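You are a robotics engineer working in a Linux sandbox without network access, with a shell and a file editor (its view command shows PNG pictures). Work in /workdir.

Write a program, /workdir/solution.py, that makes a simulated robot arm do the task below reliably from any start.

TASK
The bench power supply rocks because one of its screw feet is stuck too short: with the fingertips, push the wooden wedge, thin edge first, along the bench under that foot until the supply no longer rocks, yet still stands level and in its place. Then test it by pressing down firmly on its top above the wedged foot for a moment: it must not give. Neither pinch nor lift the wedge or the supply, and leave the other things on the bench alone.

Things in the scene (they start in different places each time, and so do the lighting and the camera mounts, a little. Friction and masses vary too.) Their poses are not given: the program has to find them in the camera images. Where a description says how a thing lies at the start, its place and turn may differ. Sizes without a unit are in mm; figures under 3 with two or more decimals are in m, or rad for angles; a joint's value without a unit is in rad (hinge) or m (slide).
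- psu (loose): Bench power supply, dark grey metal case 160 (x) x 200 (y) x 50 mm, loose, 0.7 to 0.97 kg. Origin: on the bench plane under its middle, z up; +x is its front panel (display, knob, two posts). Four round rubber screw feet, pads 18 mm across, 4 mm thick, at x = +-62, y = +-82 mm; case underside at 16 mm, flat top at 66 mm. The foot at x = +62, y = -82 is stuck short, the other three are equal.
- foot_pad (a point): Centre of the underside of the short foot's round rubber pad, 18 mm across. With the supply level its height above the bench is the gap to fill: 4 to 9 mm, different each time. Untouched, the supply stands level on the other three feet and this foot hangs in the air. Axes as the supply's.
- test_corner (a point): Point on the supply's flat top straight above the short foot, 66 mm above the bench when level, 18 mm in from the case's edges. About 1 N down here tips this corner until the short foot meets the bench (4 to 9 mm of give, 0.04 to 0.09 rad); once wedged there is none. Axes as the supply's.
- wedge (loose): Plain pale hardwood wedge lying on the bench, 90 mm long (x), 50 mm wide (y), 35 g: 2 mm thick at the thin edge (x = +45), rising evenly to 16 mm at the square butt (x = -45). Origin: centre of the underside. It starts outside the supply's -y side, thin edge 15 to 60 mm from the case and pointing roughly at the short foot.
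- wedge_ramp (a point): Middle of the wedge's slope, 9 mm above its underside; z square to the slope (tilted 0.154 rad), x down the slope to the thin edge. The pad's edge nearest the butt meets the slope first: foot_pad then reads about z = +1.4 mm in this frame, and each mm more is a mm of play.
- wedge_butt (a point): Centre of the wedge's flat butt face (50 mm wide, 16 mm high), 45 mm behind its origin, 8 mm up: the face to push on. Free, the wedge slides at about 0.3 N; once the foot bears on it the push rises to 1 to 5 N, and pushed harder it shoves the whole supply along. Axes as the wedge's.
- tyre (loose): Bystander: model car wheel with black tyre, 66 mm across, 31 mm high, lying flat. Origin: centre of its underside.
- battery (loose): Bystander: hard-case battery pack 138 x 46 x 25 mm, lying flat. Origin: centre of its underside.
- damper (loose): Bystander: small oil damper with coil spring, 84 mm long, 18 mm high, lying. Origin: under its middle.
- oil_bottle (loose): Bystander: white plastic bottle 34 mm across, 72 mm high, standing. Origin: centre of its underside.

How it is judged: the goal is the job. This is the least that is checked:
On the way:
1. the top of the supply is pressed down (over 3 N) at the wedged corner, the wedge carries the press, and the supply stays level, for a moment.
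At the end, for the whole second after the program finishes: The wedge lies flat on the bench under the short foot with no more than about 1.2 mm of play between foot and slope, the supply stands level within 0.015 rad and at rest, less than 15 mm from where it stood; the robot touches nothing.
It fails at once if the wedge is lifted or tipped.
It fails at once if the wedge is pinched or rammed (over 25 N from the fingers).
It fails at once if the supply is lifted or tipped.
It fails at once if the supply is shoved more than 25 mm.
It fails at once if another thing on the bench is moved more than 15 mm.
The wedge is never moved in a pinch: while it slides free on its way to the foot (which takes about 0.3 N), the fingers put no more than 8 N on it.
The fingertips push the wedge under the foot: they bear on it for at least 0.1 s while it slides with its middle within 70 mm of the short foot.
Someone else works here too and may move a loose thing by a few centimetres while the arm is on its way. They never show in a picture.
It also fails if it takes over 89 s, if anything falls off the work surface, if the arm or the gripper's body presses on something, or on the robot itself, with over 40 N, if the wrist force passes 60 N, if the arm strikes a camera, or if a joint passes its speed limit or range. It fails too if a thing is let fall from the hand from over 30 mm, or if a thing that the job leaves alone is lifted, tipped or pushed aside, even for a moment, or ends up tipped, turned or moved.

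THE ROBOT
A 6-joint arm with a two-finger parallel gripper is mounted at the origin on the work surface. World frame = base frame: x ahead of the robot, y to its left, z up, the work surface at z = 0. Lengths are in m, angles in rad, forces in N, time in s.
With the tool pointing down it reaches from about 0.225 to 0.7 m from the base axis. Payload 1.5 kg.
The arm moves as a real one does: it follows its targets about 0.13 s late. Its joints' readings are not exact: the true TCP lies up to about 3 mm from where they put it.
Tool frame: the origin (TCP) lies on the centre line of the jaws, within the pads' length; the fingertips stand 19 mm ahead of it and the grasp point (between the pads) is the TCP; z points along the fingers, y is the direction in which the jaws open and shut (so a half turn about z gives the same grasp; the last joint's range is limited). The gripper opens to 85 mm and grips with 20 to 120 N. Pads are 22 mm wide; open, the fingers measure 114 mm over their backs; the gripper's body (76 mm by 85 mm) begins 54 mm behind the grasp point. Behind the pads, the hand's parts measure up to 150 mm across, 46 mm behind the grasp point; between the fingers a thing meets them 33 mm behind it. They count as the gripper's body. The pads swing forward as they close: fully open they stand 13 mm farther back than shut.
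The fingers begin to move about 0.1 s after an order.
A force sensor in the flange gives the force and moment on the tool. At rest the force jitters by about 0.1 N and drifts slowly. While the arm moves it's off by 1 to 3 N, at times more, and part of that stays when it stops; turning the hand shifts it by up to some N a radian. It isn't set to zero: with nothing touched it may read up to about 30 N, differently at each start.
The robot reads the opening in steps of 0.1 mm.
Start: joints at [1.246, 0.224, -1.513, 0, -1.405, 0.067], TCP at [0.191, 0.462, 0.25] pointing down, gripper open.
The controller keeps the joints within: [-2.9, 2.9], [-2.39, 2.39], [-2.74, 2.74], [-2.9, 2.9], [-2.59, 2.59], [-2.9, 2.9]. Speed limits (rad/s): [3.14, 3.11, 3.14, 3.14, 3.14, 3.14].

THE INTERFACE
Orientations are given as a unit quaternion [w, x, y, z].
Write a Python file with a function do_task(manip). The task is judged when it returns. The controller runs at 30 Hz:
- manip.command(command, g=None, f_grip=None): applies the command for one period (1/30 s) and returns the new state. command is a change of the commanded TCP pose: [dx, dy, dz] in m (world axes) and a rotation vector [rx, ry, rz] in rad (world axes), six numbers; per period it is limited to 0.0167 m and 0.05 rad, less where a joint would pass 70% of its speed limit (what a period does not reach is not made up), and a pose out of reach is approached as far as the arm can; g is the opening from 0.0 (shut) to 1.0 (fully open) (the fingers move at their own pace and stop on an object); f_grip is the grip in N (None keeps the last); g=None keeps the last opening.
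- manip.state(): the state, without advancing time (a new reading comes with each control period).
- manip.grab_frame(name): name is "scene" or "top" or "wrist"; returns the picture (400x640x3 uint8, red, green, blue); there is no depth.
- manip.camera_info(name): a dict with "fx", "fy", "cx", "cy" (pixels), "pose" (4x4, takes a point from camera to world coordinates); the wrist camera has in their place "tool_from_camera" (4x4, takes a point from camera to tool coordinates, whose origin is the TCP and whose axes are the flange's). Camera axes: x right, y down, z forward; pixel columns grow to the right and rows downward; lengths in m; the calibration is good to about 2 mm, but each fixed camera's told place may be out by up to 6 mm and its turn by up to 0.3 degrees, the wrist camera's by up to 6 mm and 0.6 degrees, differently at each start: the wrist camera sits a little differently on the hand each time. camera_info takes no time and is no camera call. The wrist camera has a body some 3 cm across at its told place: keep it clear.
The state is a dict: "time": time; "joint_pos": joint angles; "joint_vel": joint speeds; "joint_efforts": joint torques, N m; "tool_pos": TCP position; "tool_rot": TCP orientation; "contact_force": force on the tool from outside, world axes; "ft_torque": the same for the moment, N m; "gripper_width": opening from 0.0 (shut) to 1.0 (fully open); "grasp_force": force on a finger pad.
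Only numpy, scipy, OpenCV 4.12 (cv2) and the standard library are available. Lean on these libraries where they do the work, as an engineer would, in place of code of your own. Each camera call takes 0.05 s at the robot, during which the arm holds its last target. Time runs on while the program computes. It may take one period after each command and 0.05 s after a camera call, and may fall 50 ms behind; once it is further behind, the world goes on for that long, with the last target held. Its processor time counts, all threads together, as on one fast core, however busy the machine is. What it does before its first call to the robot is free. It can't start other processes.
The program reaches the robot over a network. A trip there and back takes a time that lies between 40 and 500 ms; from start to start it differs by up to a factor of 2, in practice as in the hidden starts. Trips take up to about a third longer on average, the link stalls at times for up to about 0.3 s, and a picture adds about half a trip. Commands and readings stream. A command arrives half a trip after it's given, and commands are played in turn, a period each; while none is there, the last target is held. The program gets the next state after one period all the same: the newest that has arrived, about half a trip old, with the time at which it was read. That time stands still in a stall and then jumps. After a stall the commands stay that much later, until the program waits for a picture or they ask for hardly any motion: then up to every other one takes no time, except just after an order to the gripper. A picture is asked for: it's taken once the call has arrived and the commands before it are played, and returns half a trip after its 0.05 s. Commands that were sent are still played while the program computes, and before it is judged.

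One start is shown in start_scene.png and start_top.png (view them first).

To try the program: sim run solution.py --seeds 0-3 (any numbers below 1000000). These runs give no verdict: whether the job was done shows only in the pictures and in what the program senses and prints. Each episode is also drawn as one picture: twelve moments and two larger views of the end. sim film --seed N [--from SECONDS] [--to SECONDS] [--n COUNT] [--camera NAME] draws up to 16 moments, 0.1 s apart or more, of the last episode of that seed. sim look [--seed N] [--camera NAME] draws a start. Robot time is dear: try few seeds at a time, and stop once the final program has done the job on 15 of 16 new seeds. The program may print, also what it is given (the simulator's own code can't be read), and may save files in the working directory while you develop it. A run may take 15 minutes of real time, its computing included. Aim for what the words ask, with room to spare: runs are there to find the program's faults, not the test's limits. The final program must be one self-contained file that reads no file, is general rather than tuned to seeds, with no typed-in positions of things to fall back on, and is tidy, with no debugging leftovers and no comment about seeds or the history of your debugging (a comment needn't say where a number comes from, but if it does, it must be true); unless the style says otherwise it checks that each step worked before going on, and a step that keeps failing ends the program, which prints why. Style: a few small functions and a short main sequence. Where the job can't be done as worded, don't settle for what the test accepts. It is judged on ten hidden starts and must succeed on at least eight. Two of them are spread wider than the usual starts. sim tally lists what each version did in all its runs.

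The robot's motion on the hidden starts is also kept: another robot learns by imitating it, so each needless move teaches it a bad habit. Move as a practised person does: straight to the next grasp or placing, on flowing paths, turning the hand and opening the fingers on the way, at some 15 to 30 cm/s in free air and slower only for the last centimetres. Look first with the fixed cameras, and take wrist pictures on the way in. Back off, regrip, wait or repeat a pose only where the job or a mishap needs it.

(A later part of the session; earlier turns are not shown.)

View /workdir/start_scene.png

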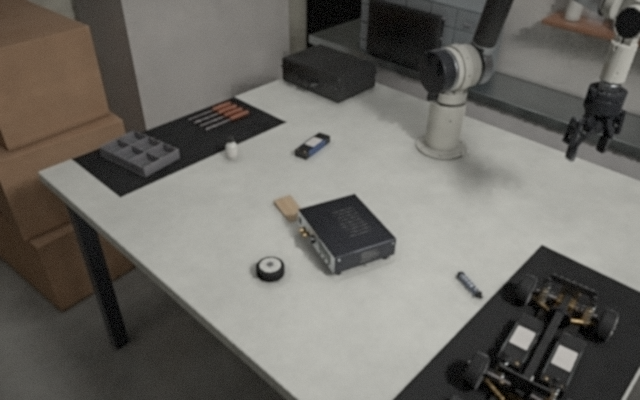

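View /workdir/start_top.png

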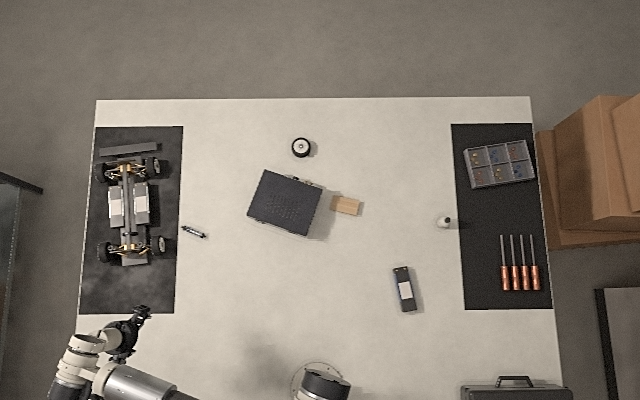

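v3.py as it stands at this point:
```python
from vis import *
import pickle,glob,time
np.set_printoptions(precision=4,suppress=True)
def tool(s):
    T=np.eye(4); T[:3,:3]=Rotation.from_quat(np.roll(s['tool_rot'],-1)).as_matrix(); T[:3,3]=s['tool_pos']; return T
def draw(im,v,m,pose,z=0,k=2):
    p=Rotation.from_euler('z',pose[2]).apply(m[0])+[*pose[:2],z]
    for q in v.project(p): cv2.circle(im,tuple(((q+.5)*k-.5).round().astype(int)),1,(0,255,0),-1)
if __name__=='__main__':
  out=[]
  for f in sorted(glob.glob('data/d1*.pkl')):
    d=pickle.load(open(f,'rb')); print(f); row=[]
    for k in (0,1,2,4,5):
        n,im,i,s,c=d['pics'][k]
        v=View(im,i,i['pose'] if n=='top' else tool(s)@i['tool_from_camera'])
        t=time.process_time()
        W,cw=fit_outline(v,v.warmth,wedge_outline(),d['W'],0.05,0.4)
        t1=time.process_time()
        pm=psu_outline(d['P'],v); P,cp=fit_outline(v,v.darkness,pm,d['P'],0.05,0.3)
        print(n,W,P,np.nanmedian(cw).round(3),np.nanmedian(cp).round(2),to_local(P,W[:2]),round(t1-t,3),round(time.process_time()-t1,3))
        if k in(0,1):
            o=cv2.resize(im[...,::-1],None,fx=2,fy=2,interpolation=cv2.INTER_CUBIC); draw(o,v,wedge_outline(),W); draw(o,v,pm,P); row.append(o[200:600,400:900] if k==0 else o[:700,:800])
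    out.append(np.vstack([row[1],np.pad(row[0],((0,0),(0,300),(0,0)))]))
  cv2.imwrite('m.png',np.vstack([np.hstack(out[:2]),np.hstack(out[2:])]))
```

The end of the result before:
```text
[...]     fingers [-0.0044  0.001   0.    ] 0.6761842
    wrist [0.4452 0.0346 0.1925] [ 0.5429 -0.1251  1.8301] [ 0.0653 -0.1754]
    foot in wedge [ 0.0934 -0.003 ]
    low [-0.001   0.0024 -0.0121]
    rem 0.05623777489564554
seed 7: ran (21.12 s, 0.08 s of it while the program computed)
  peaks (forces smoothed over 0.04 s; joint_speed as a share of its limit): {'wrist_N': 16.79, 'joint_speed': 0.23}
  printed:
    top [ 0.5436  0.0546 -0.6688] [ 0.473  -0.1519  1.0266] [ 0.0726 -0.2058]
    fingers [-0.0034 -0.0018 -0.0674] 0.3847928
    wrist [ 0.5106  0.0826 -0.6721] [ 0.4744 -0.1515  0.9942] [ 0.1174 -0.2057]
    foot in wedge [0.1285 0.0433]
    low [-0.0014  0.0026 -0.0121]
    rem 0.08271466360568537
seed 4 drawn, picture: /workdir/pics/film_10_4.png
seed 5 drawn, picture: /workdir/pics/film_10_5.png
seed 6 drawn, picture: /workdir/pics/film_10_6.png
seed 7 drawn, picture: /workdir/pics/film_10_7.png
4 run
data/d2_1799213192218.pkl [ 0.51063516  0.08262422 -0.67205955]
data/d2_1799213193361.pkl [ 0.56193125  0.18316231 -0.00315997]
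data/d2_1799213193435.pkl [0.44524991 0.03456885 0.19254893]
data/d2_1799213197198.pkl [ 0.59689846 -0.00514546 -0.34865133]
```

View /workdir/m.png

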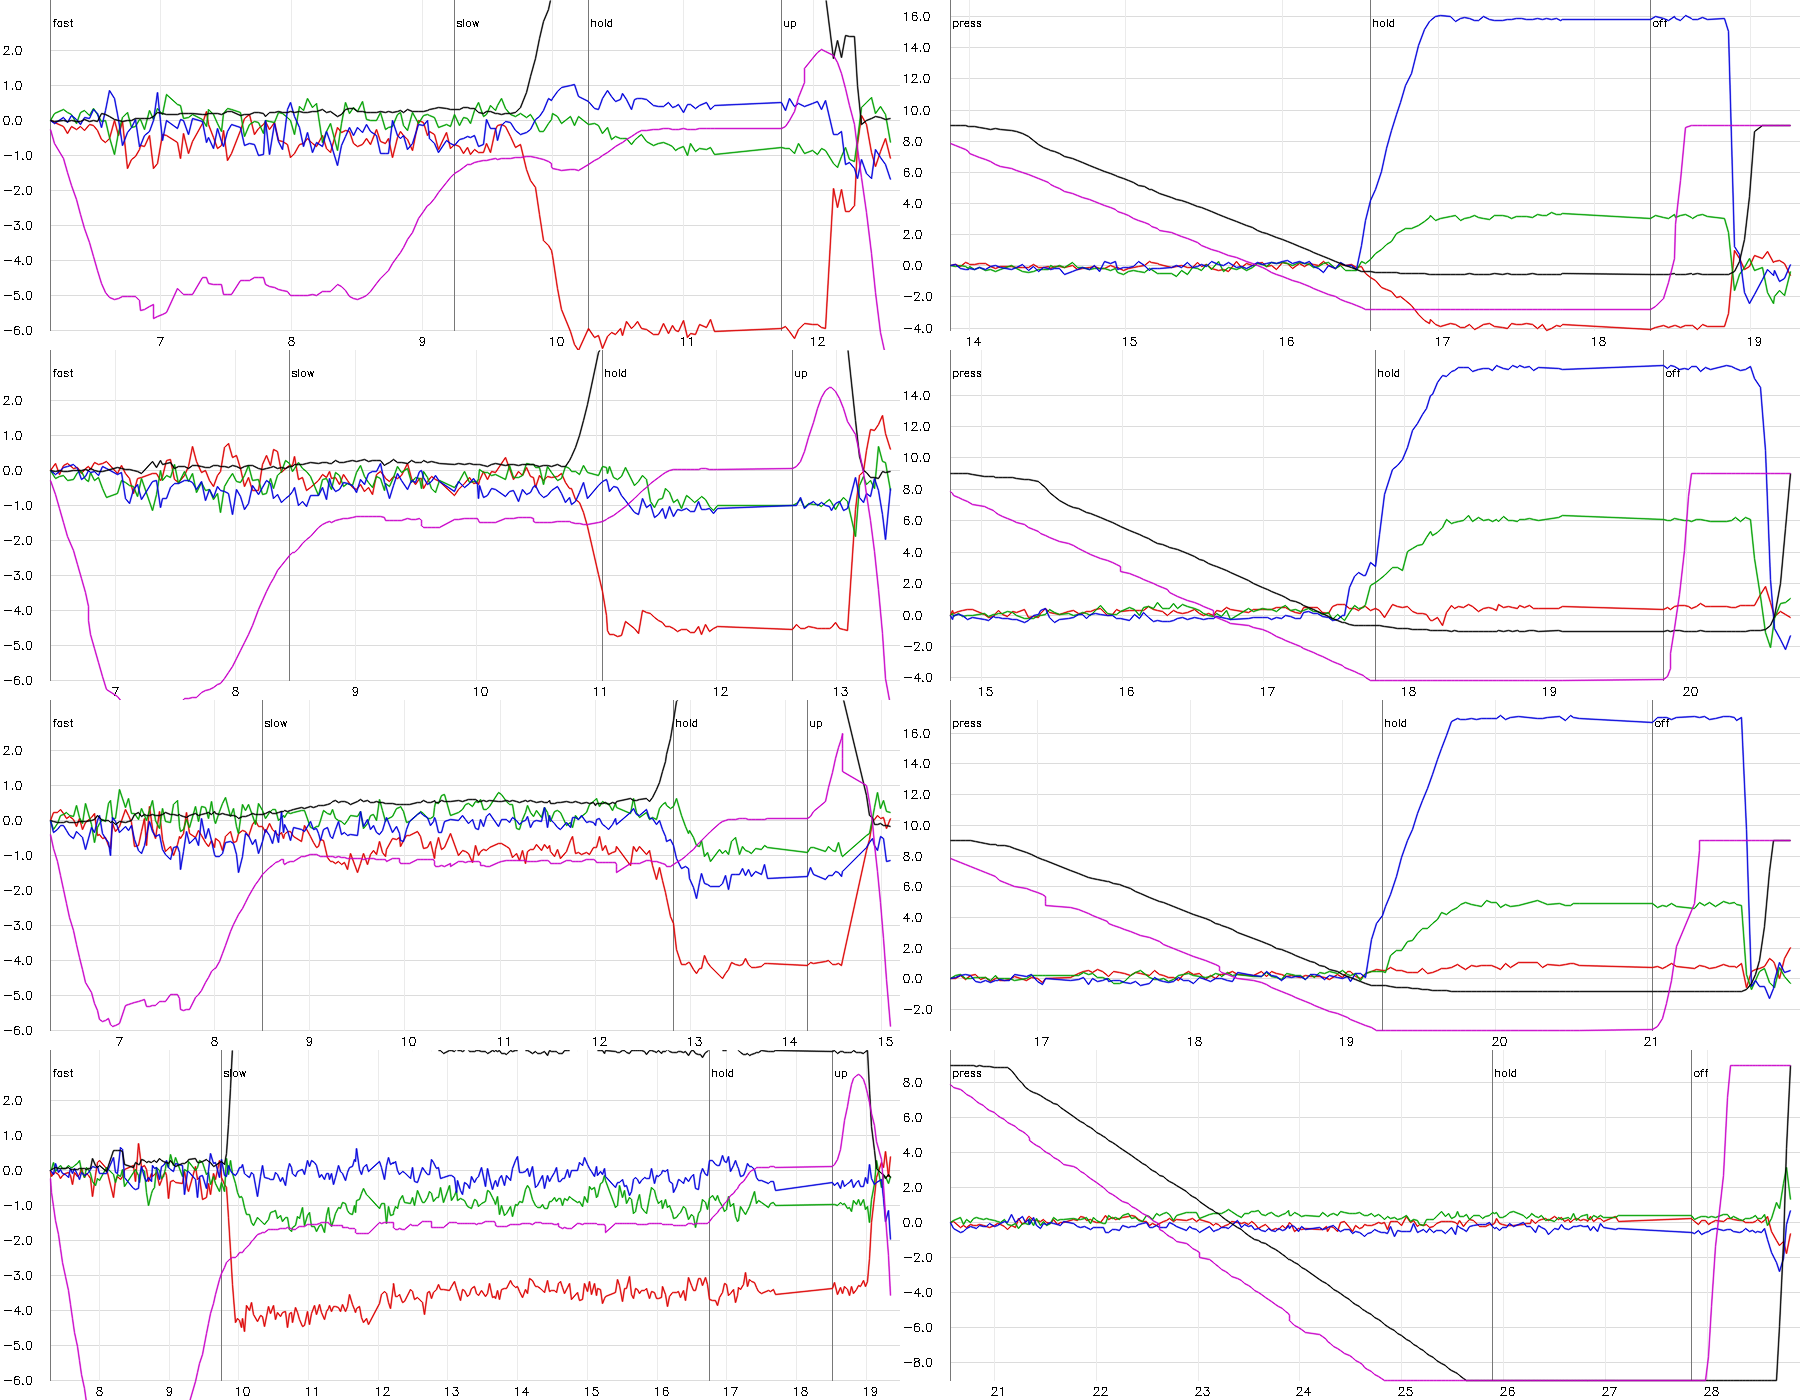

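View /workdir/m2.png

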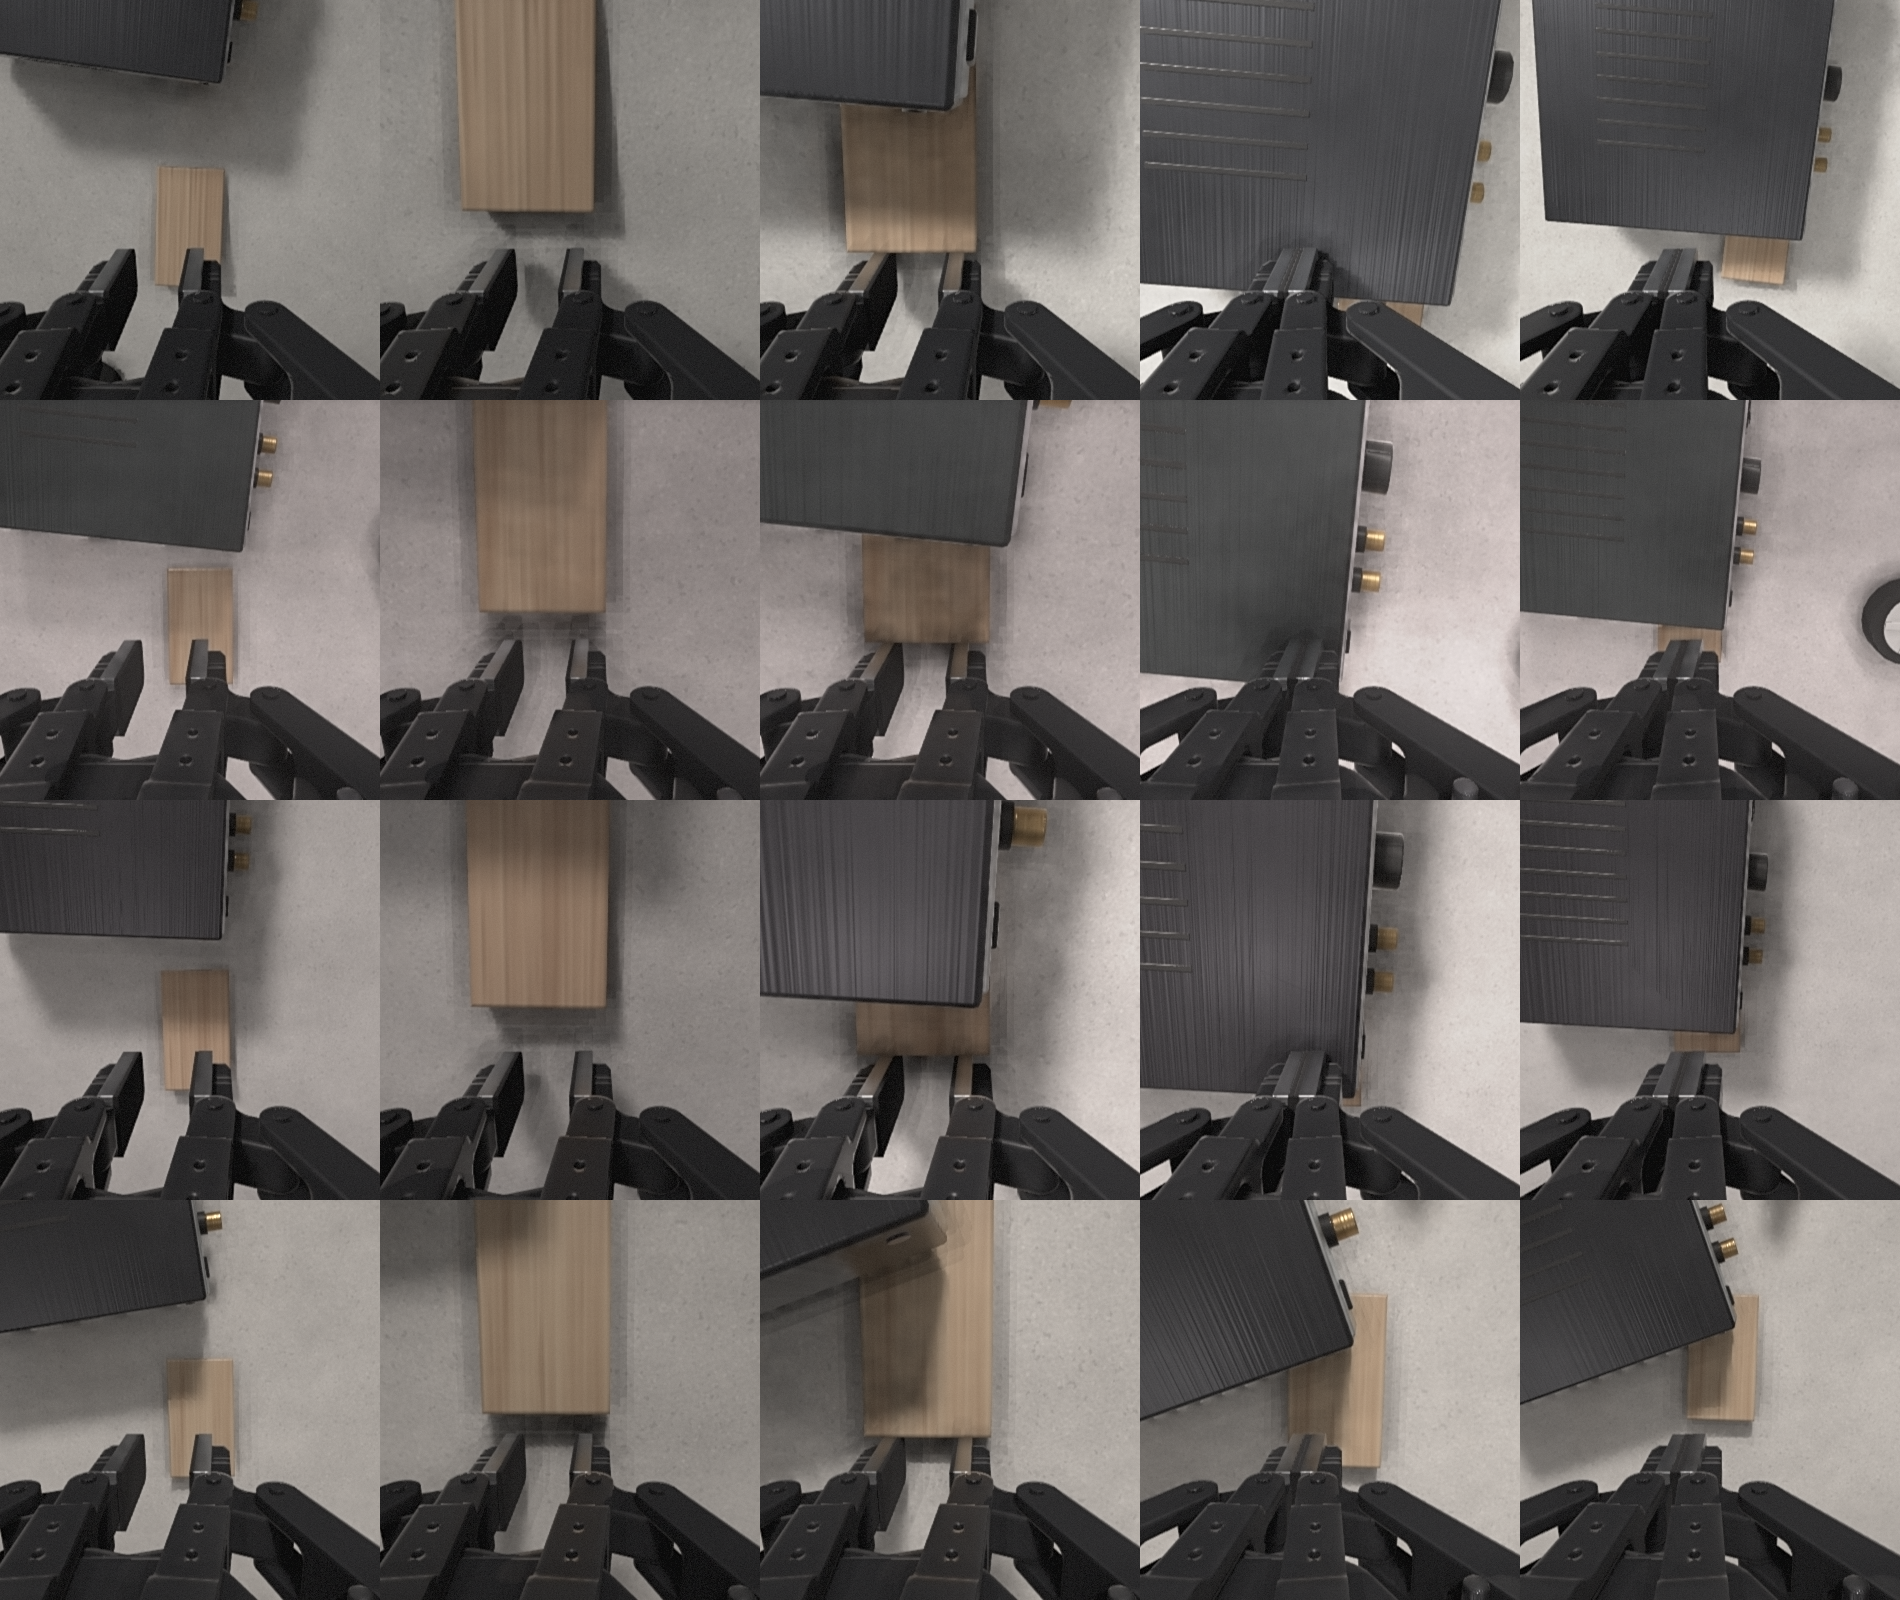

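```bash
cd /workdir; cat > v5.py <<'E'
from v3 import *
out=[]
for f in sorted(glob.glob('data/d[12]*.pkl')):
    d=pickle.load(open(f,'rb')); n,im,i,s,c=d['pics'][1]
    v=View(im,i,tool(s)@i['tool_from_camera']); o=im[:250,:480,::-1].copy()
    if 'd2' in f: draw(o,v,psu_outline(d['P'],v),d['P'],k=1)
    g=lambda a:cv2.cvtColor(np.clip(a[:250,:480],0,255).astype(np.uint8),8)
    out.append(np.hstack([o,g((v.darkness+5.5)*120),g(128-(v.warmth-np.median(v.warmth))*1500)]))
cv2.imwrite('m.png',np.vstack(out))
E
python3 v5.py
```

View /workdir/m.png

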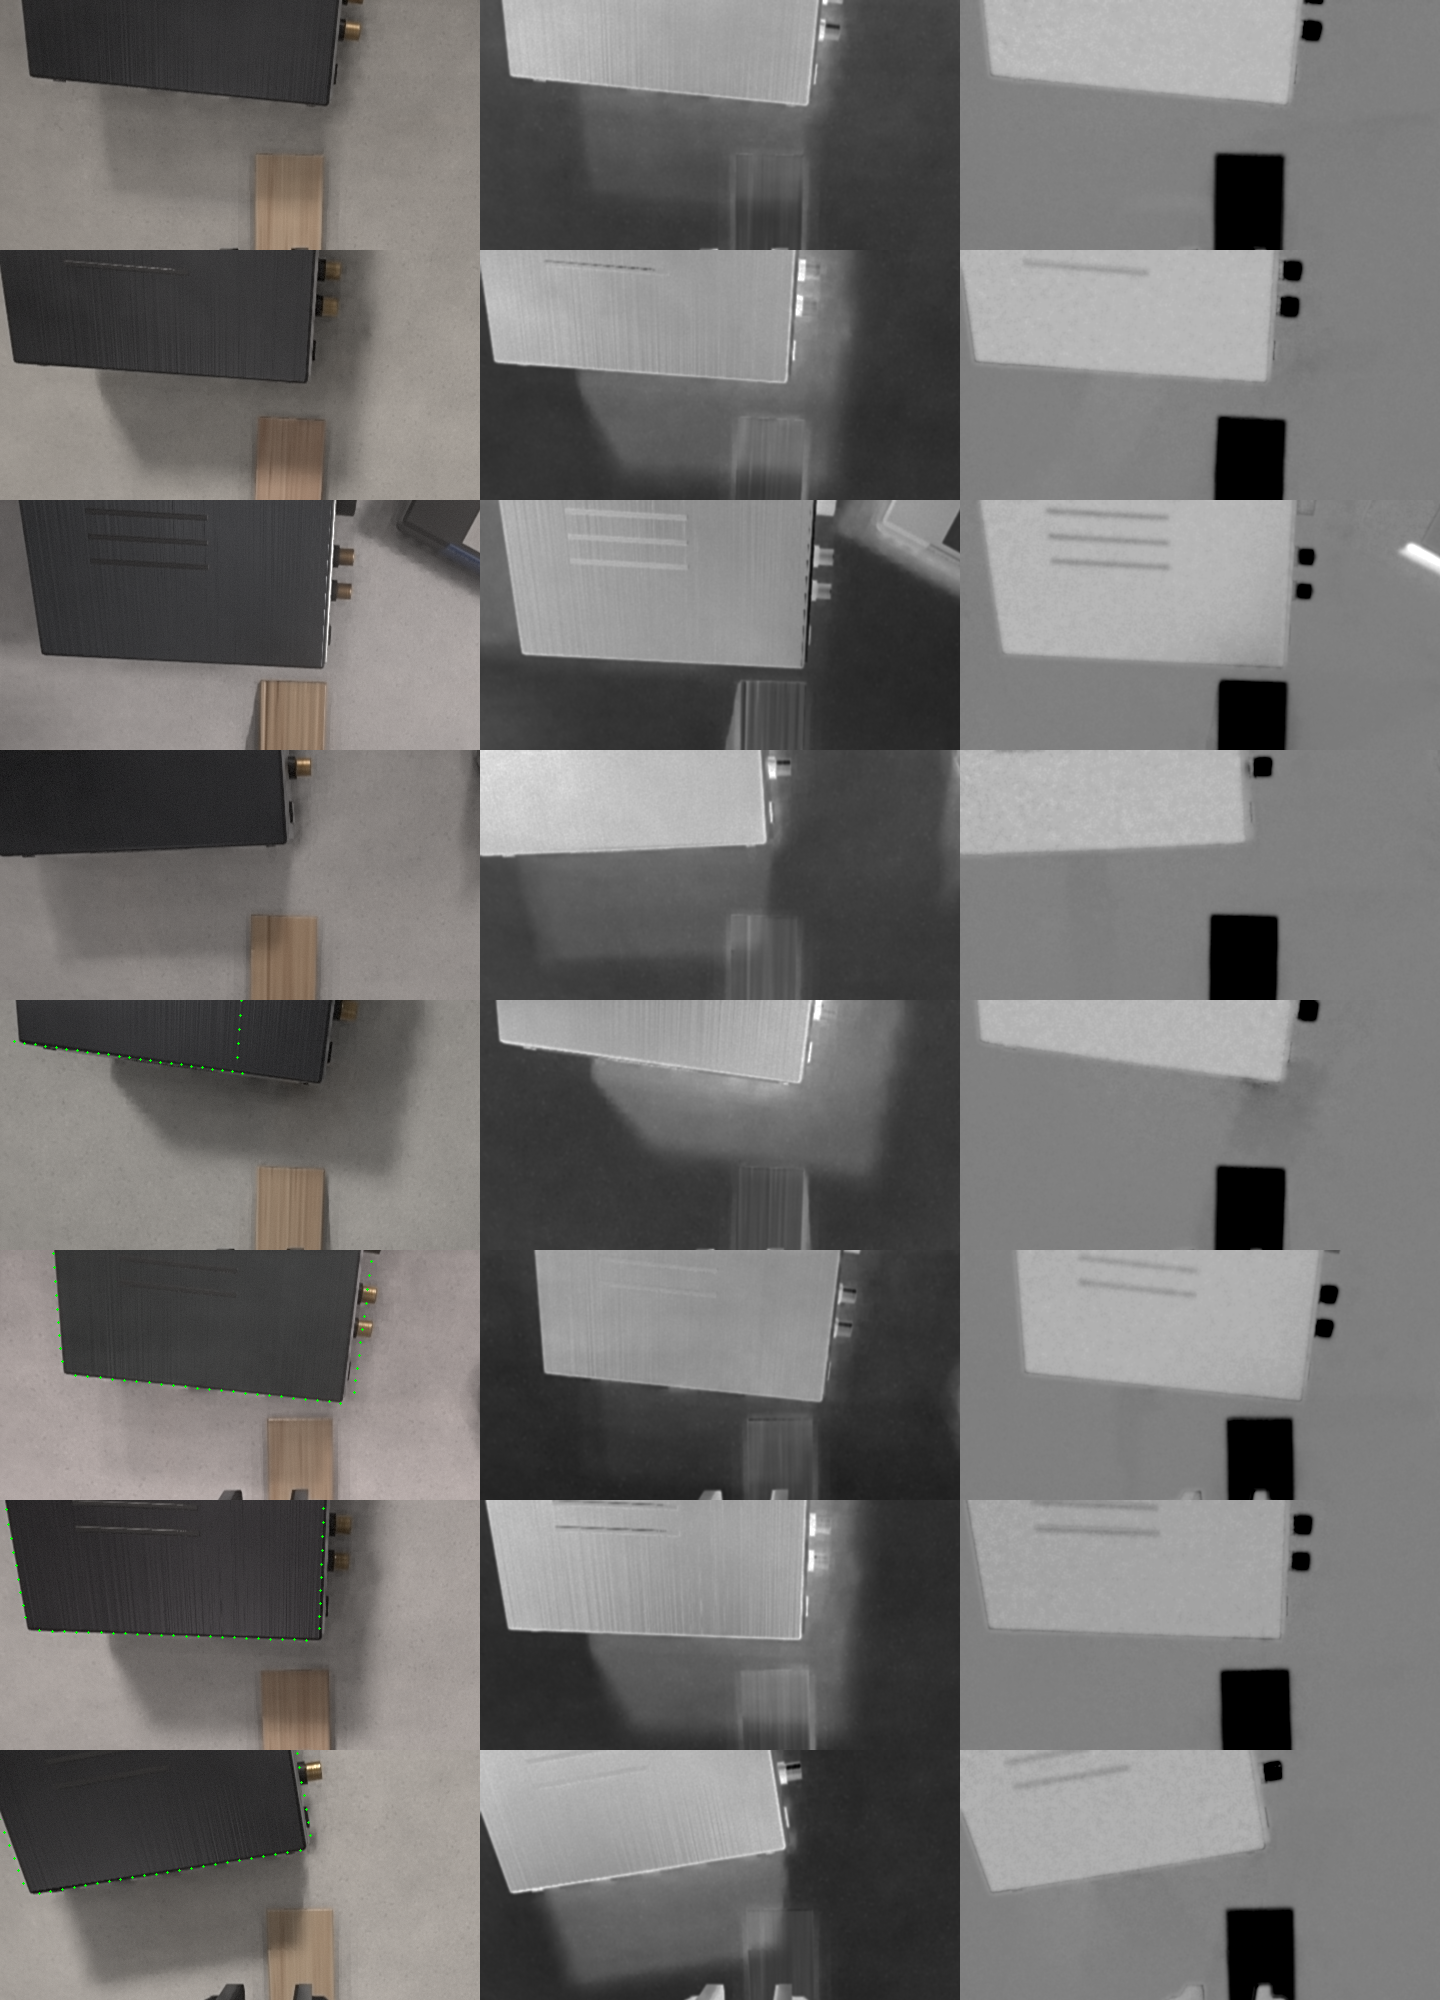

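```bash
cd /workdir; cat > solution.py <<'E'
"""Push a wedge under the power supply's short foot, then test it with a press.

Poses on the bench are arrays (x, y, yaw). The hand points down with its x axis,
and so its camera, toward the supply; two fingertips a little apart bear on the
wedge's butt, which lets them steer it without gripping it.
"""
import cv2
import numpy as np
from scipy.interpolate import BSpline, make_interp_spline
from scipy.ndimage import median_filter
from scipy.spatial.transform import Rotation

DT = 1 / 30
UP = np.array([0.0, 0.0, 1.0])

# The things, in their own frames.
PSU_HALF = np.array([0.080, 0.100])
PSU_UNDERSIDE, PSU_TOP = 0.016, 0.066
FOOT = np.array([0.062, -0.082])
WEDGE_HALF = np.array([0.045, 0.025])
WEDGE_BUTT, WEDGE_THIN = 0.016, 0.002
FOOT_BEARS = (0.041, 0.009)     # the foot's x on the wedge when it bears, for gaps of 4 and 9 mm
WEDGE_PIVOT = 0.012             # x of the point that does not slip sideways in a pushed turn

# The hand.
REACH = 0.75
TIP_AHEAD, PAD_HALF_WIDTH, PAD_THICK = 0.019, 0.011, 0.007
FULL_OPENING, PUSH_OPENING, PRESS_OPENING = 0.085, 0.021, 0.003
SENSOR_TO_TIP = 0.18

# The moves.
FREE_SPEED, NEAR_SPEED, SLIDE_SPEED, SEAT_SPEED, PRESS_SPEED = 0.28, 0.18, 0.05, 0.008, 0.004
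LOOK_HEIGHTS = (0.15, 0.25)
PUSH_HEIGHT = TIP_AHEAD + 0.007
PUSH_X = -WEDGE_HALF[0] - PAD_HALF_WIDTH    # the TCP's x on the wedge while pushing
LANDING_GAP = 0.010
TURN_RADIUS = 0.06
MARGIN = 0.006                  # allowance for errors of sight and of the arm

# The checks.
BEARING_RISE, BLOCKED_RISE = 0.7, 3.0
TOUCH_FORCE, PRESS_FORCE = 0.6, 3.5
MAX_GIVE, MAX_SHIFT = 0.0015, 0.015
TRIES = 3


class Failure(Exception):
    """A step that cannot be completed; the message says why."""


# ---------------------------------------------------------------- geometry

def heading(yaw):
    return np.array([np.cos(yaw), np.sin(yaw)])


def to_world(pose, xy):
    return pose[:2] + xy[0] * heading(pose[2]) + xy[1] * heading(pose[2] + np.pi / 2)


def to_local(pose, xy):
    return np.array([heading(pose[2]), heading(pose[2] + np.pi / 2)]) @ (xy - pose[:2])


def pointing_down(yaw):
    return Rotation.from_euler("xz", [np.pi, yaw])


def tool_rotation(state):
    return Rotation.from_quat(np.roll(state["tool_rot"], -1))


# ---------------------------------------------------------------- sight

class View:
    """A picture as two maps, of wood and of dark metal, and the camera that took it."""

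    def __init__(self, image, info, pose):
        self.K = np.array([[info["fx"], 0, info["cx"]], [0, info["fy"], info["cy"]], [0, 0, 1]])
        self.pose = pose
        rgb = cv2.GaussianBlur(image.astype(np.float32), (0, 0), 0.8)
        grey = cv2.cvtColor(rgb, cv2.COLOR_RGB2GRAY)
        warmth = (rgb[..., 0] - rgb[..., 2]) / (rgb[..., 0] + rgb[..., 2] + 30)
        warmth -= np.median(warmth[grey > np.percentile(grey[::4, ::4], 70)])
        self.wood = np.clip(warmth / 0.05, 0, 3)
        self.metal = np.clip(-warmth / 0.03, 0, 1.5) - 2 * np.log(grey + 10)

    def sample(self, feature, points):
        """The map's values where the points appear, NaN outside the picture."""
        p = (points - self.pose[:3, 3]) @ (self.pose[:3, :3] @ self.K.T)
        pixels = (p[..., :2] / p[..., 2:]).astype(np.float32)
        return cv2.remap(feature, pixels, None, cv2.INTER_LINEAR, borderValue=np.nan)

    def on_plane(self, pixels, z):
        rays = np.c_[pixels, np.ones(len(pixels))] @ (self.pose[:3, :3] @ np.linalg.inv(self.K)).T
        return (self.pose[:3, 3] + rays * (z - self.pose[2, 3]) / rays[:, 2:])[:, :2]


def outline(edges, spacing):
    """Points along edges that run anticlockwise round a thing, and their outward normals."""
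    points, normals = [], []
    for a, b in np.array(edges, float):
        count = round(np.linalg.norm(b - a) / spacing)
        points += list(np.linspace(a, b, count + 2)[1:-1])
        normals += [np.cross(b - a, UP) / np.linalg.norm((b - a)[:2])] * count
    return np.array(points), np.array(normals)


def wedge_outline():
    x, y = WEDGE_HALF
    ring = [(x, -y, WEDGE_THIN), (x, y, WEDGE_THIN), (-x, y, WEDGE_BUTT), (-x, -y, WEDGE_BUTT)]
    return outline(list(zip(ring, ring[1:] + ring[:1])), 0.005)


def psu_outline(psu, view, corner_only=False):
    """The case's silhouette, or only the two stretches of it that meet above the short foot."""
    x, y = PSU_HALF
    eye = to_local(psu, view.pose[:2, 3])
    left, back, right = np.where([eye[1] > y, eye[0] < -x, eye[1] < -y], PSU_UNDERSIDE, PSU_TOP)
    if corner_only:
        return outline([[(x - 0.1, -y, right), (x, -y, right)],
                        [(x, -y, PSU_TOP), (x, 0.05 - y, PSU_TOP)]], 0.004)
    return outline([[(-x, -y, right), (x, -y, right)], [(x, -y, PSU_TOP), (x, y, PSU_TOP)],
                    [(x, y, left), (-x, y, left)], [(-x, y, back), (-x, -y, back)]], 0.010)


def fingertip_outline():
    """The edges of the fingertips that the wrist camera sees against the bench, in tool axes."""
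    x, inner, outer, z = PAD_HALF_WIDTH, PUSH_OPENING / 2, PUSH_OPENING / 2 + PAD_THICK, TIP_AHEAD
    return outline([[(x, inner, z), (x, outer, z)], [(x, -outer, z), (x, -inner, z)],
                    [(x, outer, z), (x - 0.003, outer, z)], [(x - 0.003, -outer, z), (x, -outer, z)],
                    [(0, inner, z), (x, inner, z)], [(x, -inner, z), (0, -inner, z)]], 0.001)


def fit_outline(view, feature, model, guess, reach, turn, steps=(0.005, 0.002, 0.001, 0.0004)):
    """Search, coarse to fine, for the pose that lays an outline on the edges of a map.

    Returns the pose and the share of the outline that lies on an edge there.
    """
    middle = np.r_[model[0][:, :2].mean(axis=0), 0]
    points, normals = model[0] - middle, model[1]
    radius = np.linalg.norm(points[:, :2], axis=1).max()
    best = np.r_[to_world(guess, middle), guess[2]]
    for step in steps:
        shifts = step * np.arange(-(reach // step), reach // step + 1)
        turns = step / radius * np.arange(-(turn * radius // step), turn * radius // step + 1)
        places = best[:2] + np.stack(np.meshgrid(shifts, shifts), axis=-1).reshape(-1, 2)
        found = []
        for yaw in best[2] + turns:
            spin = Rotation.from_euler("z", yaw)
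            p = spin.apply(points) + np.pad(places, ((0, 0), (0, 1)))[:, None]
            n = spin.apply(normals) * max(step, 0.001)
            votes = np.nan_to_num(np.tanh(view.sample(feature, p - n) - view.sample(feature, p + n)))
            k = votes.sum(axis=1).argmax()
            found.append((votes[k].sum(), np.r_[places[k], yaw], np.mean(votes[k] > 0.3)))
        _, best, share = max(found, key=lambda f: f[0])
        reach, turn = 1.7 * step, min(turn, 1.7 * step / radius)
    return np.r_[to_world(best, -middle), best[2]], share


def wedge_candidates(view):
    """Poses, both ways round, of the wood-coloured patches of the wedge's size within reach."""
    mask = (view.wood > 1.2).astype(np.uint8)
    for contour in cv2.findContours(mask, cv2.RETR_EXTERNAL, cv2.CHAIN_APPROX_SIMPLE)[0]:
        patch = view.on_plane(contour[:, 0], (WEDGE_BUTT + WEDGE_THIN) / 2)
        centre, size, angle = cv2.minAreaRect(patch.astype(np.float32))
        yaw = np.radians(angle if size[0] > size[1] else angle + 90)
        if np.allclose(sorted(size), 2 * WEDGE_HALF[::-1], atol=0.02) and np.hypot(*centre) < REACH:
            yield np.r_[centre, yaw]
            yield np.r_[centre, yaw + np.pi]


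def survey(manip):
    """Find the wedge in the top picture, and the supply that it points at."""
    info = manip.camera_info("top")
    for _ in range(TRIES):
        view = View(manip.grab_frame("top"), info, np.array(info["pose"]))
        found = []
        for wedge in wedge_candidates(view):
            foot = np.r_[to_world(wedge, (0.1, 0)), wedge[2] - np.pi / 2]
            guess = np.r_[to_world(foot, -FOOT), foot[2]]
            psu, share = fit_outline(view, view.metal, psu_outline(guess, view), guess,
                                     0.1, 0.6, steps=(0.01, 0.005, 0.003))
            found.append((share, psu, wedge))
        share, psu, wedge = max(found, key=lambda f: f[0], default=(0, None, None))
        if share > 0.7:
            return psu, fit_outline(view, view.wood, wedge_outline(), wedge, 0.01, 0.2, (0.003, 0.002))[0]
    raise Failure("the top camera shows no wedge lying beside the supply")


# ---------------------------------------------------------------- the arm

class Arm:
    """Streams poses to the robot, and keeps the commanded pose and the wrist camera's mount."""

    def __init__(self, manip):
        self.manip = manip
        state = manip.state()
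        self.pos, self.rot = np.array(state["tool_pos"]), tool_rotation(state)
        self.camera = manip.camera_info("wrist")
        self.mount = None

    def step(self, pos, rot, opening=None):
        change = np.r_[pos - self.pos, (rot * self.rot.inv()).as_rotvec()]
        self.pos, self.rot = pos, rot
        return self.manip.command(change, g=None if opening is None else opening / FULL_OPENING)

    def hold(self, seconds):
        for _ in range(round(seconds / DT)):
            self.step(self.pos, self.rot)

    def move(self, corners, speed, yaw=None, opening=None):
        """Flow to the last point, rounding the others; the fingers move once under way."""
        control = np.array([self.pos, *corners])
        degree = min(2, len(corners))
        knots = np.pad(np.linspace(0, 1, len(control) - degree + 1), degree, mode="edge")
        curve = BSpline(knots, control, degree)(np.linspace(0, 1, 200))
        along = np.r_[0, np.cumsum(np.linalg.norm(np.diff(curve, axis=0), axis=1))]
        path = make_interp_spline(along / along[-1], curve, k=1)
        start = self.rot
        turn = np.zeros(3) if yaw is None else (pointing_down(yaw) * start.inv()).as_rotvec()
        ramp = 0.35
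        t = np.arange(DT / 2, max(along[-1] / speed, np.linalg.norm(turn)) + ramp, DT)
        pace = np.sin(np.pi / 2 * np.minimum(np.minimum(t, t[::-1]) / ramp, 1)) ** 2
        for u in np.cumsum(pace) / pace.sum():
            self.step(path(u), Rotation.from_rotvec(u * turn) * start, opening if u > 0.2 else None)

    def look(self):
        """Take a wrist picture. The fingertips in the first good one correct the camera's mount."""
        self.hold(0.1)
        told = np.array(self.camera["tool_from_camera"])
        view = View(self.manip.grab_frame("wrist"), self.camera, told)
        state = self.manip.state()
        if self.mount is None:
            shift, share = fit_outline(view, view.metal, fingertip_outline(), np.zeros(3),
                                       0.012, 0, steps=(0.001, 0.0004))
            if share > 0.6:
                told[:2, 3] -= shift[:2]
                self.mount = told
        tool = np.eye(4)
        tool[:3, :3], tool[:3, 3] = tool_rotation(state).as_matrix(), state["tool_pos"]
        view.pose = tool @ (told if self.mount is None else self.mount)
        return view

    def backing_off(self):
        """Corners that take the fingertips straight back from the butt before they rise."""
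        back = -self.rot.apply([1, 0, 0])
        return [self.pos + 0.008 * back, self.pos + 0.018 * back]


# ---------------------------------------------------------------- the job

def fly_over(arm, psu, wedge):
    """Fly in over the wedge and find both things afresh: they may have been moved."""
    above = to_world(wedge, (to_local(wedge, to_world(psu, FOOT))[0] - 0.065, 0))
    for height in LOOK_HEIGHTS:
        arm.move([np.r_[above, height]], FREE_SPEED, wedge[2], PUSH_OPENING)
        view = arm.look()
        new_wedge, wedge_share = fit_outline(view, view.wood, wedge_outline(), wedge, 0.07, 0.6)
        new_psu, psu_share = fit_outline(view, view.metal, psu_outline(psu, view, True), psu, 0.07, 0.4)
        if wedge_share > 0.45 and psu_share > 0.8:
            return new_psu, new_wedge
    raise Failure("the wrist camera does not show the wedge and the supply's corner")


def land_behind(arm, wedge):
    """Bring the fingertips down just behind the butt; return the wedge as seen from there."""
    lead_in = []
    for _ in range(TRIES):
        landing = np.r_[to_world(wedge, (PUSH_X - LANDING_GAP, 0)), PUSH_HEIGHT]
        over = np.r_[landing[:2], max(0.7 * arm.pos[2], PSU_TOP + TIP_AHEAD + 0.03)]
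        arm.move(lead_in + [over, landing + 0.03 * UP, landing], NEAR_SPEED, wedge[2], PUSH_OPENING)
        view = arm.look()
        wedge, share = fit_outline(view, view.wood, wedge_outline(), wedge, 0.05, 0.5)
        if share < 0.3:
            raise Failure("the wedge is no longer in front of the fingers")
        x, y = to_local(wedge, arm.pos[:2])
        if x < PUSH_X and abs(y) < PUSH_X - x:
            return wedge
        lead_in = [arm.pos + 0.08 * UP]
    raise Failure("the fingers cannot get behind the wedge")


def push_path(wedge, foot):
    """Wedge poses, 1 mm apart, that turn it toward the foot and run on to the greatest depth."""
    poses = [wedge]
    while True:
        pose = poses[-1]
        ahead, aside = to_local(pose, foot)
        if ahead < FOOT_BEARS[1] - MARGIN:
            break
        turn = np.arctan2(aside, ahead - WEDGE_PIVOT) / 6 if ahead > FOOT_BEARS[0] and len(poses) > 2 else 0
        yaw = pose[2] + np.clip(turn, -0.001 / TURN_RADIUS, 0.001 / TURN_RADIUS)
        poses.append(np.r_[to_world(pose, (WEDGE_PIVOT, 0)) + (0.001 - WEDGE_PIVOT) * heading(yaw), yaw])
    if abs(aside) > WEDGE_HALF[1] or len(poses) < 2:
        raise Failure("the wedge lies where it cannot be steered under the foot")
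    return poses


def push_under(arm, wedge, foot):
    """Slide the wedge toward the foot, stop when the foot bears on it, and return its pose."""
    poses = push_path(wedge, foot)
    hand_yaw = wedge[2] + (arm.rot * pointing_down(wedge[2]).inv()).as_rotvec()[2]
    hand = np.array([np.r_[arm.pos[:2], hand_yaw]] + [np.r_[to_world(p, (PUSH_X, 0)), p[2]] for p in poses])
    along = np.r_[0, np.linalg.norm(hand[1, :2] - hand[0, :2]) + 0.001 * np.arange(len(poses))]
    path = make_interp_spline(along, hand, k=1)
    travel, speed, loads = 0.0, 0.0, []
    while travel < along[-1]:
        pose = path(travel)
        free_run = to_local(pose, foot)[0] + PUSH_X - FOOT_BEARS[0] - MARGIN
        speed = min(speed + 0.2 * DT, SLIDE_SPEED, np.sqrt(SEAT_SPEED ** 2 + 0.3 * max(free_run, 0)))
        travel += speed * DT
        state = arm.step(np.r_[pose[:2], PUSH_HEIGHT], pointing_down(pose[2]))
        # The moment about the jaw axis shows the push with much less noise than the force does.
        loads.append(state["ft_torque"][:2] @ heading(pose[2] + np.pi / 2) / SENSOR_TO_TIP)
        rise = np.mean(loads[-2:]) - np.median(loads[-30:])
        foot_x = to_local(np.r_[state["tool_pos"][:2], pose[2]], foot)[0] + PUSH_X
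        if foot_x < FOOT_BEARS[0] + 2 * MARGIN and rise > BEARING_RISE:
            break
        if rise > BLOCKED_RISE:
            raise Failure("the wedge is blocked before it reaches the foot")
    return np.r_[to_world(pose, (-PUSH_X, 0)), pose[2]]


def press_test(arm, psu):
    """Press on the top above the short foot; return how far it gave."""
    level = PSU_TOP + TIP_AHEAD
    start = np.r_[to_world(psu, FOOT), level + MARGIN]
    back = arm.backing_off()
    arm.move([*back, np.r_[back[-1][:2], level + 0.025], start + 0.025 * UP, start],
             NEAR_SPEED, opening=PRESS_OPENING)
    heights, forces = [], []
    while len(forces) < 10 or forces[-1] - np.median(forces[:10]) < PRESS_FORCE:
        if arm.pos[2] < level - 0.016:
            raise Failure("the fingers found no top to press on")
        state = arm.step(arm.pos - PRESS_SPEED * DT * UP, arm.rot)
        if state["tool_pos"][2] < start[2] + 0.002:
            heights.append(state["tool_pos"][2])
            forces.append(state["contact_force"][2])
    arm.hold(0.2)
    view = arm.look()
    seen, share = fit_outline(view, view.metal, psu_outline(psu, view, True), psu, 0.03, 0.15)
    shift = np.linalg.norm(seen[:2] - psu[:2])
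    if share > 0.5 and shift > MAX_SHIFT:
        raise Failure(f"the supply has been shoved {1000 * shift:.0f} mm")
    free = median_filter(forces, 3) - np.median(forces[:10]) < TOUCH_FORCE
    touch = min(np.array(heights)[free])
    return max(touch, level - 0.003) - arm.manip.state()["tool_pos"][2]


def wedge_the_foot(arm):
    psu, wedge = fly_over(arm, *survey(arm.manip))
    for _ in range(TRIES):
        wedge = push_under(arm, land_behind(arm, wedge), to_world(psu, FOOT))
        give = press_test(arm, psu)
        arm.move([arm.pos + 0.06 * UP], NEAR_SPEED)
        if give < MAX_GIVE:
            return give
    raise Failure(f"the corner still gives {1000 * give:.1f} mm")


def do_task(manip):
    arm = Arm(manip)
    try:
        give = wedge_the_foot(arm)
        print(f"Wedged: under the press the fingers sank {1000 * give:.1f} mm.")
    except Failure as why:
        print(f"Stopped: {why}.")
        if arm.pos[2] < PSU_TOP:
            arm.move(arm.backing_off(), NEAR_SPEED)
        if arm.pos[2] < LOOK_HEIGHTS[0] - 0.02:
            arm.move([np.r_[arm.pos[:2], LOOK_HEIGHTS[0]]], NEAR_SPEED)
E
cat > off.py <<'E'
from solution import *
import pickle,glob,time
np.set_printoptions(precision=4,suppress=True)
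class M:
    def __init__(s,d): s.d=d; s.k=0
    def camera_info(s,n): return [p[2] for p in s.d['pics'] if p[0]==n][0]
    def grab_frame(s,n): return s.d['pics'][s.k][1]
    def state(s): return s.d['pics'][s.k][3]
    def command(s,*a,**k): pass
for f in sorted(glob.glob('data/d[12]*.pkl')):
    d=pickle.load(open(f,'rb')); m=M(d); a=Arm(m); t=time.process_time()
    P,W=survey(m); t1=time.process_time(); m.k=1; v=a.look()
    W2,ws=fit_outline(v,v.wood,wedge_outline(),W,.07,.6); P2,ps=fit_outline(v,v.metal,psu_outline(P,v,True),P,.07,.4); t2=time.process_time()
    print(f,'t %.2f %.2f'%(t1-t,t2-t1),None if a.mount is None else (a.mount-a.camera['tool_from_camera'])[:2,3])
    print('  top',P,W,to_local(W,to_world(P,FOOT)));print('  wr ',P2,W2,to_local(W2,to_world(P2,FOOT)),round(ws,2),round(ps,2))
    if 'd2' in f:
        m.k=2; v=a.look(); W3,ws=fit_outline(v,v.wood,wedge_outline(),W2,.05,.5); print('  low',to_local(W2,W3[:2]),W3[2]-W2[2],ws)
        m.k=5; v=a.look(); P3,ps=fit_outline(v,v.metal,psu_outline(P2,v,True),P2,.03,.15); print('  press',P3-P2,ps)
for ah in (.078,.1,.123):
    for asd in (.01,.02,.03,.04,.05,.06):
        try: p=push_path(np.zeros(3),np.array([ah,asd]))[-1]; print(ah,asd,p[2].round(2),to_local(p,np.array([ah,asd])))
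        except Failure as e: print(ah,asd,e)
E
python3 off.py
```

```text
data/d1_1799213042101.pkl t 0.06 0.06 [0.003 0.001]
  top [ 0.5326  0.0962 -0.0839] [ 0.5787 -0.0944  1.5325] [ 0.1039 -0.0049]
  wr  [ 0.5351  0.1004 -0.0743] [ 0.5817 -0.0878  1.5567] [ 0.1019 -0.0077] 0.89 1.0
data/d1_1799213042561.pkl t 0.05 0.06 [ 0.0066 -0.001 ]
  top [ 0.4884 -0.0347 -0.3037] [ 0.5008 -0.2259  1.2476] [0.0966 0.0089]
  wr  [ 0.4858 -0.0376 -0.2878] [ 0.5022 -0.2285  1.3083] [0.0966 0.0055] 0.88 1.0
data/d1_1799213042822.pkl t 0.10 0.05 [0.005  0.0054]
  top [0.5023 0.0541 0.1823] [ 0.59   -0.1002  1.7173] [ 0.0857 -0.0006]
  wr  [0.51   0.0411 0.1982] [ 0.6014 -0.1126  1.7861] [ 0.0866 -0.0041] 0.88 1.0
data/d1_1799213043743.pkl t 0.05 0.05 [0.0064 0.    ]
  top [0.5575 0.0952 0.1091] [ 0.6437 -0.0941  1.5783] [0.1147 0.0148]
  wr  [0.5526 0.0916 0.1027] [ 0.6401 -0.0955  1.6107] [0.1125 0.013 ] 0.91 1.0
data/d2_1799213192218.pkl t 0.05 0.05 [0.0034 0.003 ]
  top [ 0.5468  0.0568 -0.6709] [ 0.4722 -0.151   1.0221] [ 0.1272 -0.0068]
  wr  [ 0.5495  0.0563 -0.6645] [ 0.4772 -0.149   0.9897] [ 0.1244 -0.0027] 0.84 0.95
  low [0.0012 0.0025] -0.00404607323316708 0.7142857142857143
  press [0.0031 0.0067 0.0032] 0.8108108108108109
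data/d2_1799213193361.pkl t 0.06 0.06 [-0.0006  0.0004]
  top [ 0.5519  0.1817 -0.0095] [0.6068 0.0126 1.643 ] [ 0.0858 -0.0125]
  wr  [0.556  0.1828 0.    ] [0.6162 0.0146 1.6753] [ 0.0856 -0.0107] 0.89 1.0
  low [ 0.0013 -0.0007] -0.00404607323316708 0.7142857142857143
  press [-0.0045  0.0086  0.0763] 0.7297297297297297
data/d2_1799213193435.pkl t 0.07 0.06 [ 0.0044 -0.0006]
  top [0.4431 0.0361 0.2024] [ 0.5397 -0.1239  1.8304] [ 0.094  -0.0049]
  wr  [0.4449 0.0391 0.1929] [ 0.5421 -0.1209  1.8304] [ 0.0936 -0.0035] 0.84 1.0
  low [0.0028 0.0003] -0.012138219699501462 0.7142857142857143
  press [-0.0018  0.0046  0.0223] 0.9459459459459459
data/d2_1799213197198.pkl t 0.06 0.05 [-0.003 -0.001]
  top [ 0.5878 -0.0056 -0.334 ] [ 0.5752 -0.2013  1.0536] [0.107  0.0099]
  wr  [ 0.5912 -0.0065 -0.3435] [ 0.5842 -0.2013  1.0859] [0.1032 0.0117] 0.88 1.0
  low [-0.0002 -0.0005] 0.0 0.75
  press [-0.007   0.0061  0.1049] 0.32432432432432434
0.078 0.01 0.17 [0.0028 0.    ]
0.078 0.02 0.36 [0.0024 0.0001]
0.078 0.03 0.57 [0.0028 0.0003]
0.078 0.04 0.77 [0.0021 0.0007]
0.078 0.05 0.94 [0.0029 0.0019]
0.078 0.06 1.1 [0.0028 0.0025]
0.1 0.01 0.12 [0.0026 0.    ]
0.1 0.02 0.25 [0.0024 0.    ]
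0.1 0.03 0.39 [0.0025 0.    ]
0.1 0.04 0.52 [0.0028 0.    ]
0.1 0.05 0.65 [0.0023 0.    ]
0.1 0.06 0.77 [0.0028 0.    ]
0.123 0.01 0.1 [0.0025 0.    ]
0.123 0.02 0.19 [0.0029 0.    ]
0.123 0.03 0.29 [0.0023 0.    ]
0.123 0.04 0.39 [0.0026 0.    ]
0.123 0.05 0.49 [0.0028 0.    ]
0.123 0.06 0.58 [0.0029 0.    ]
```

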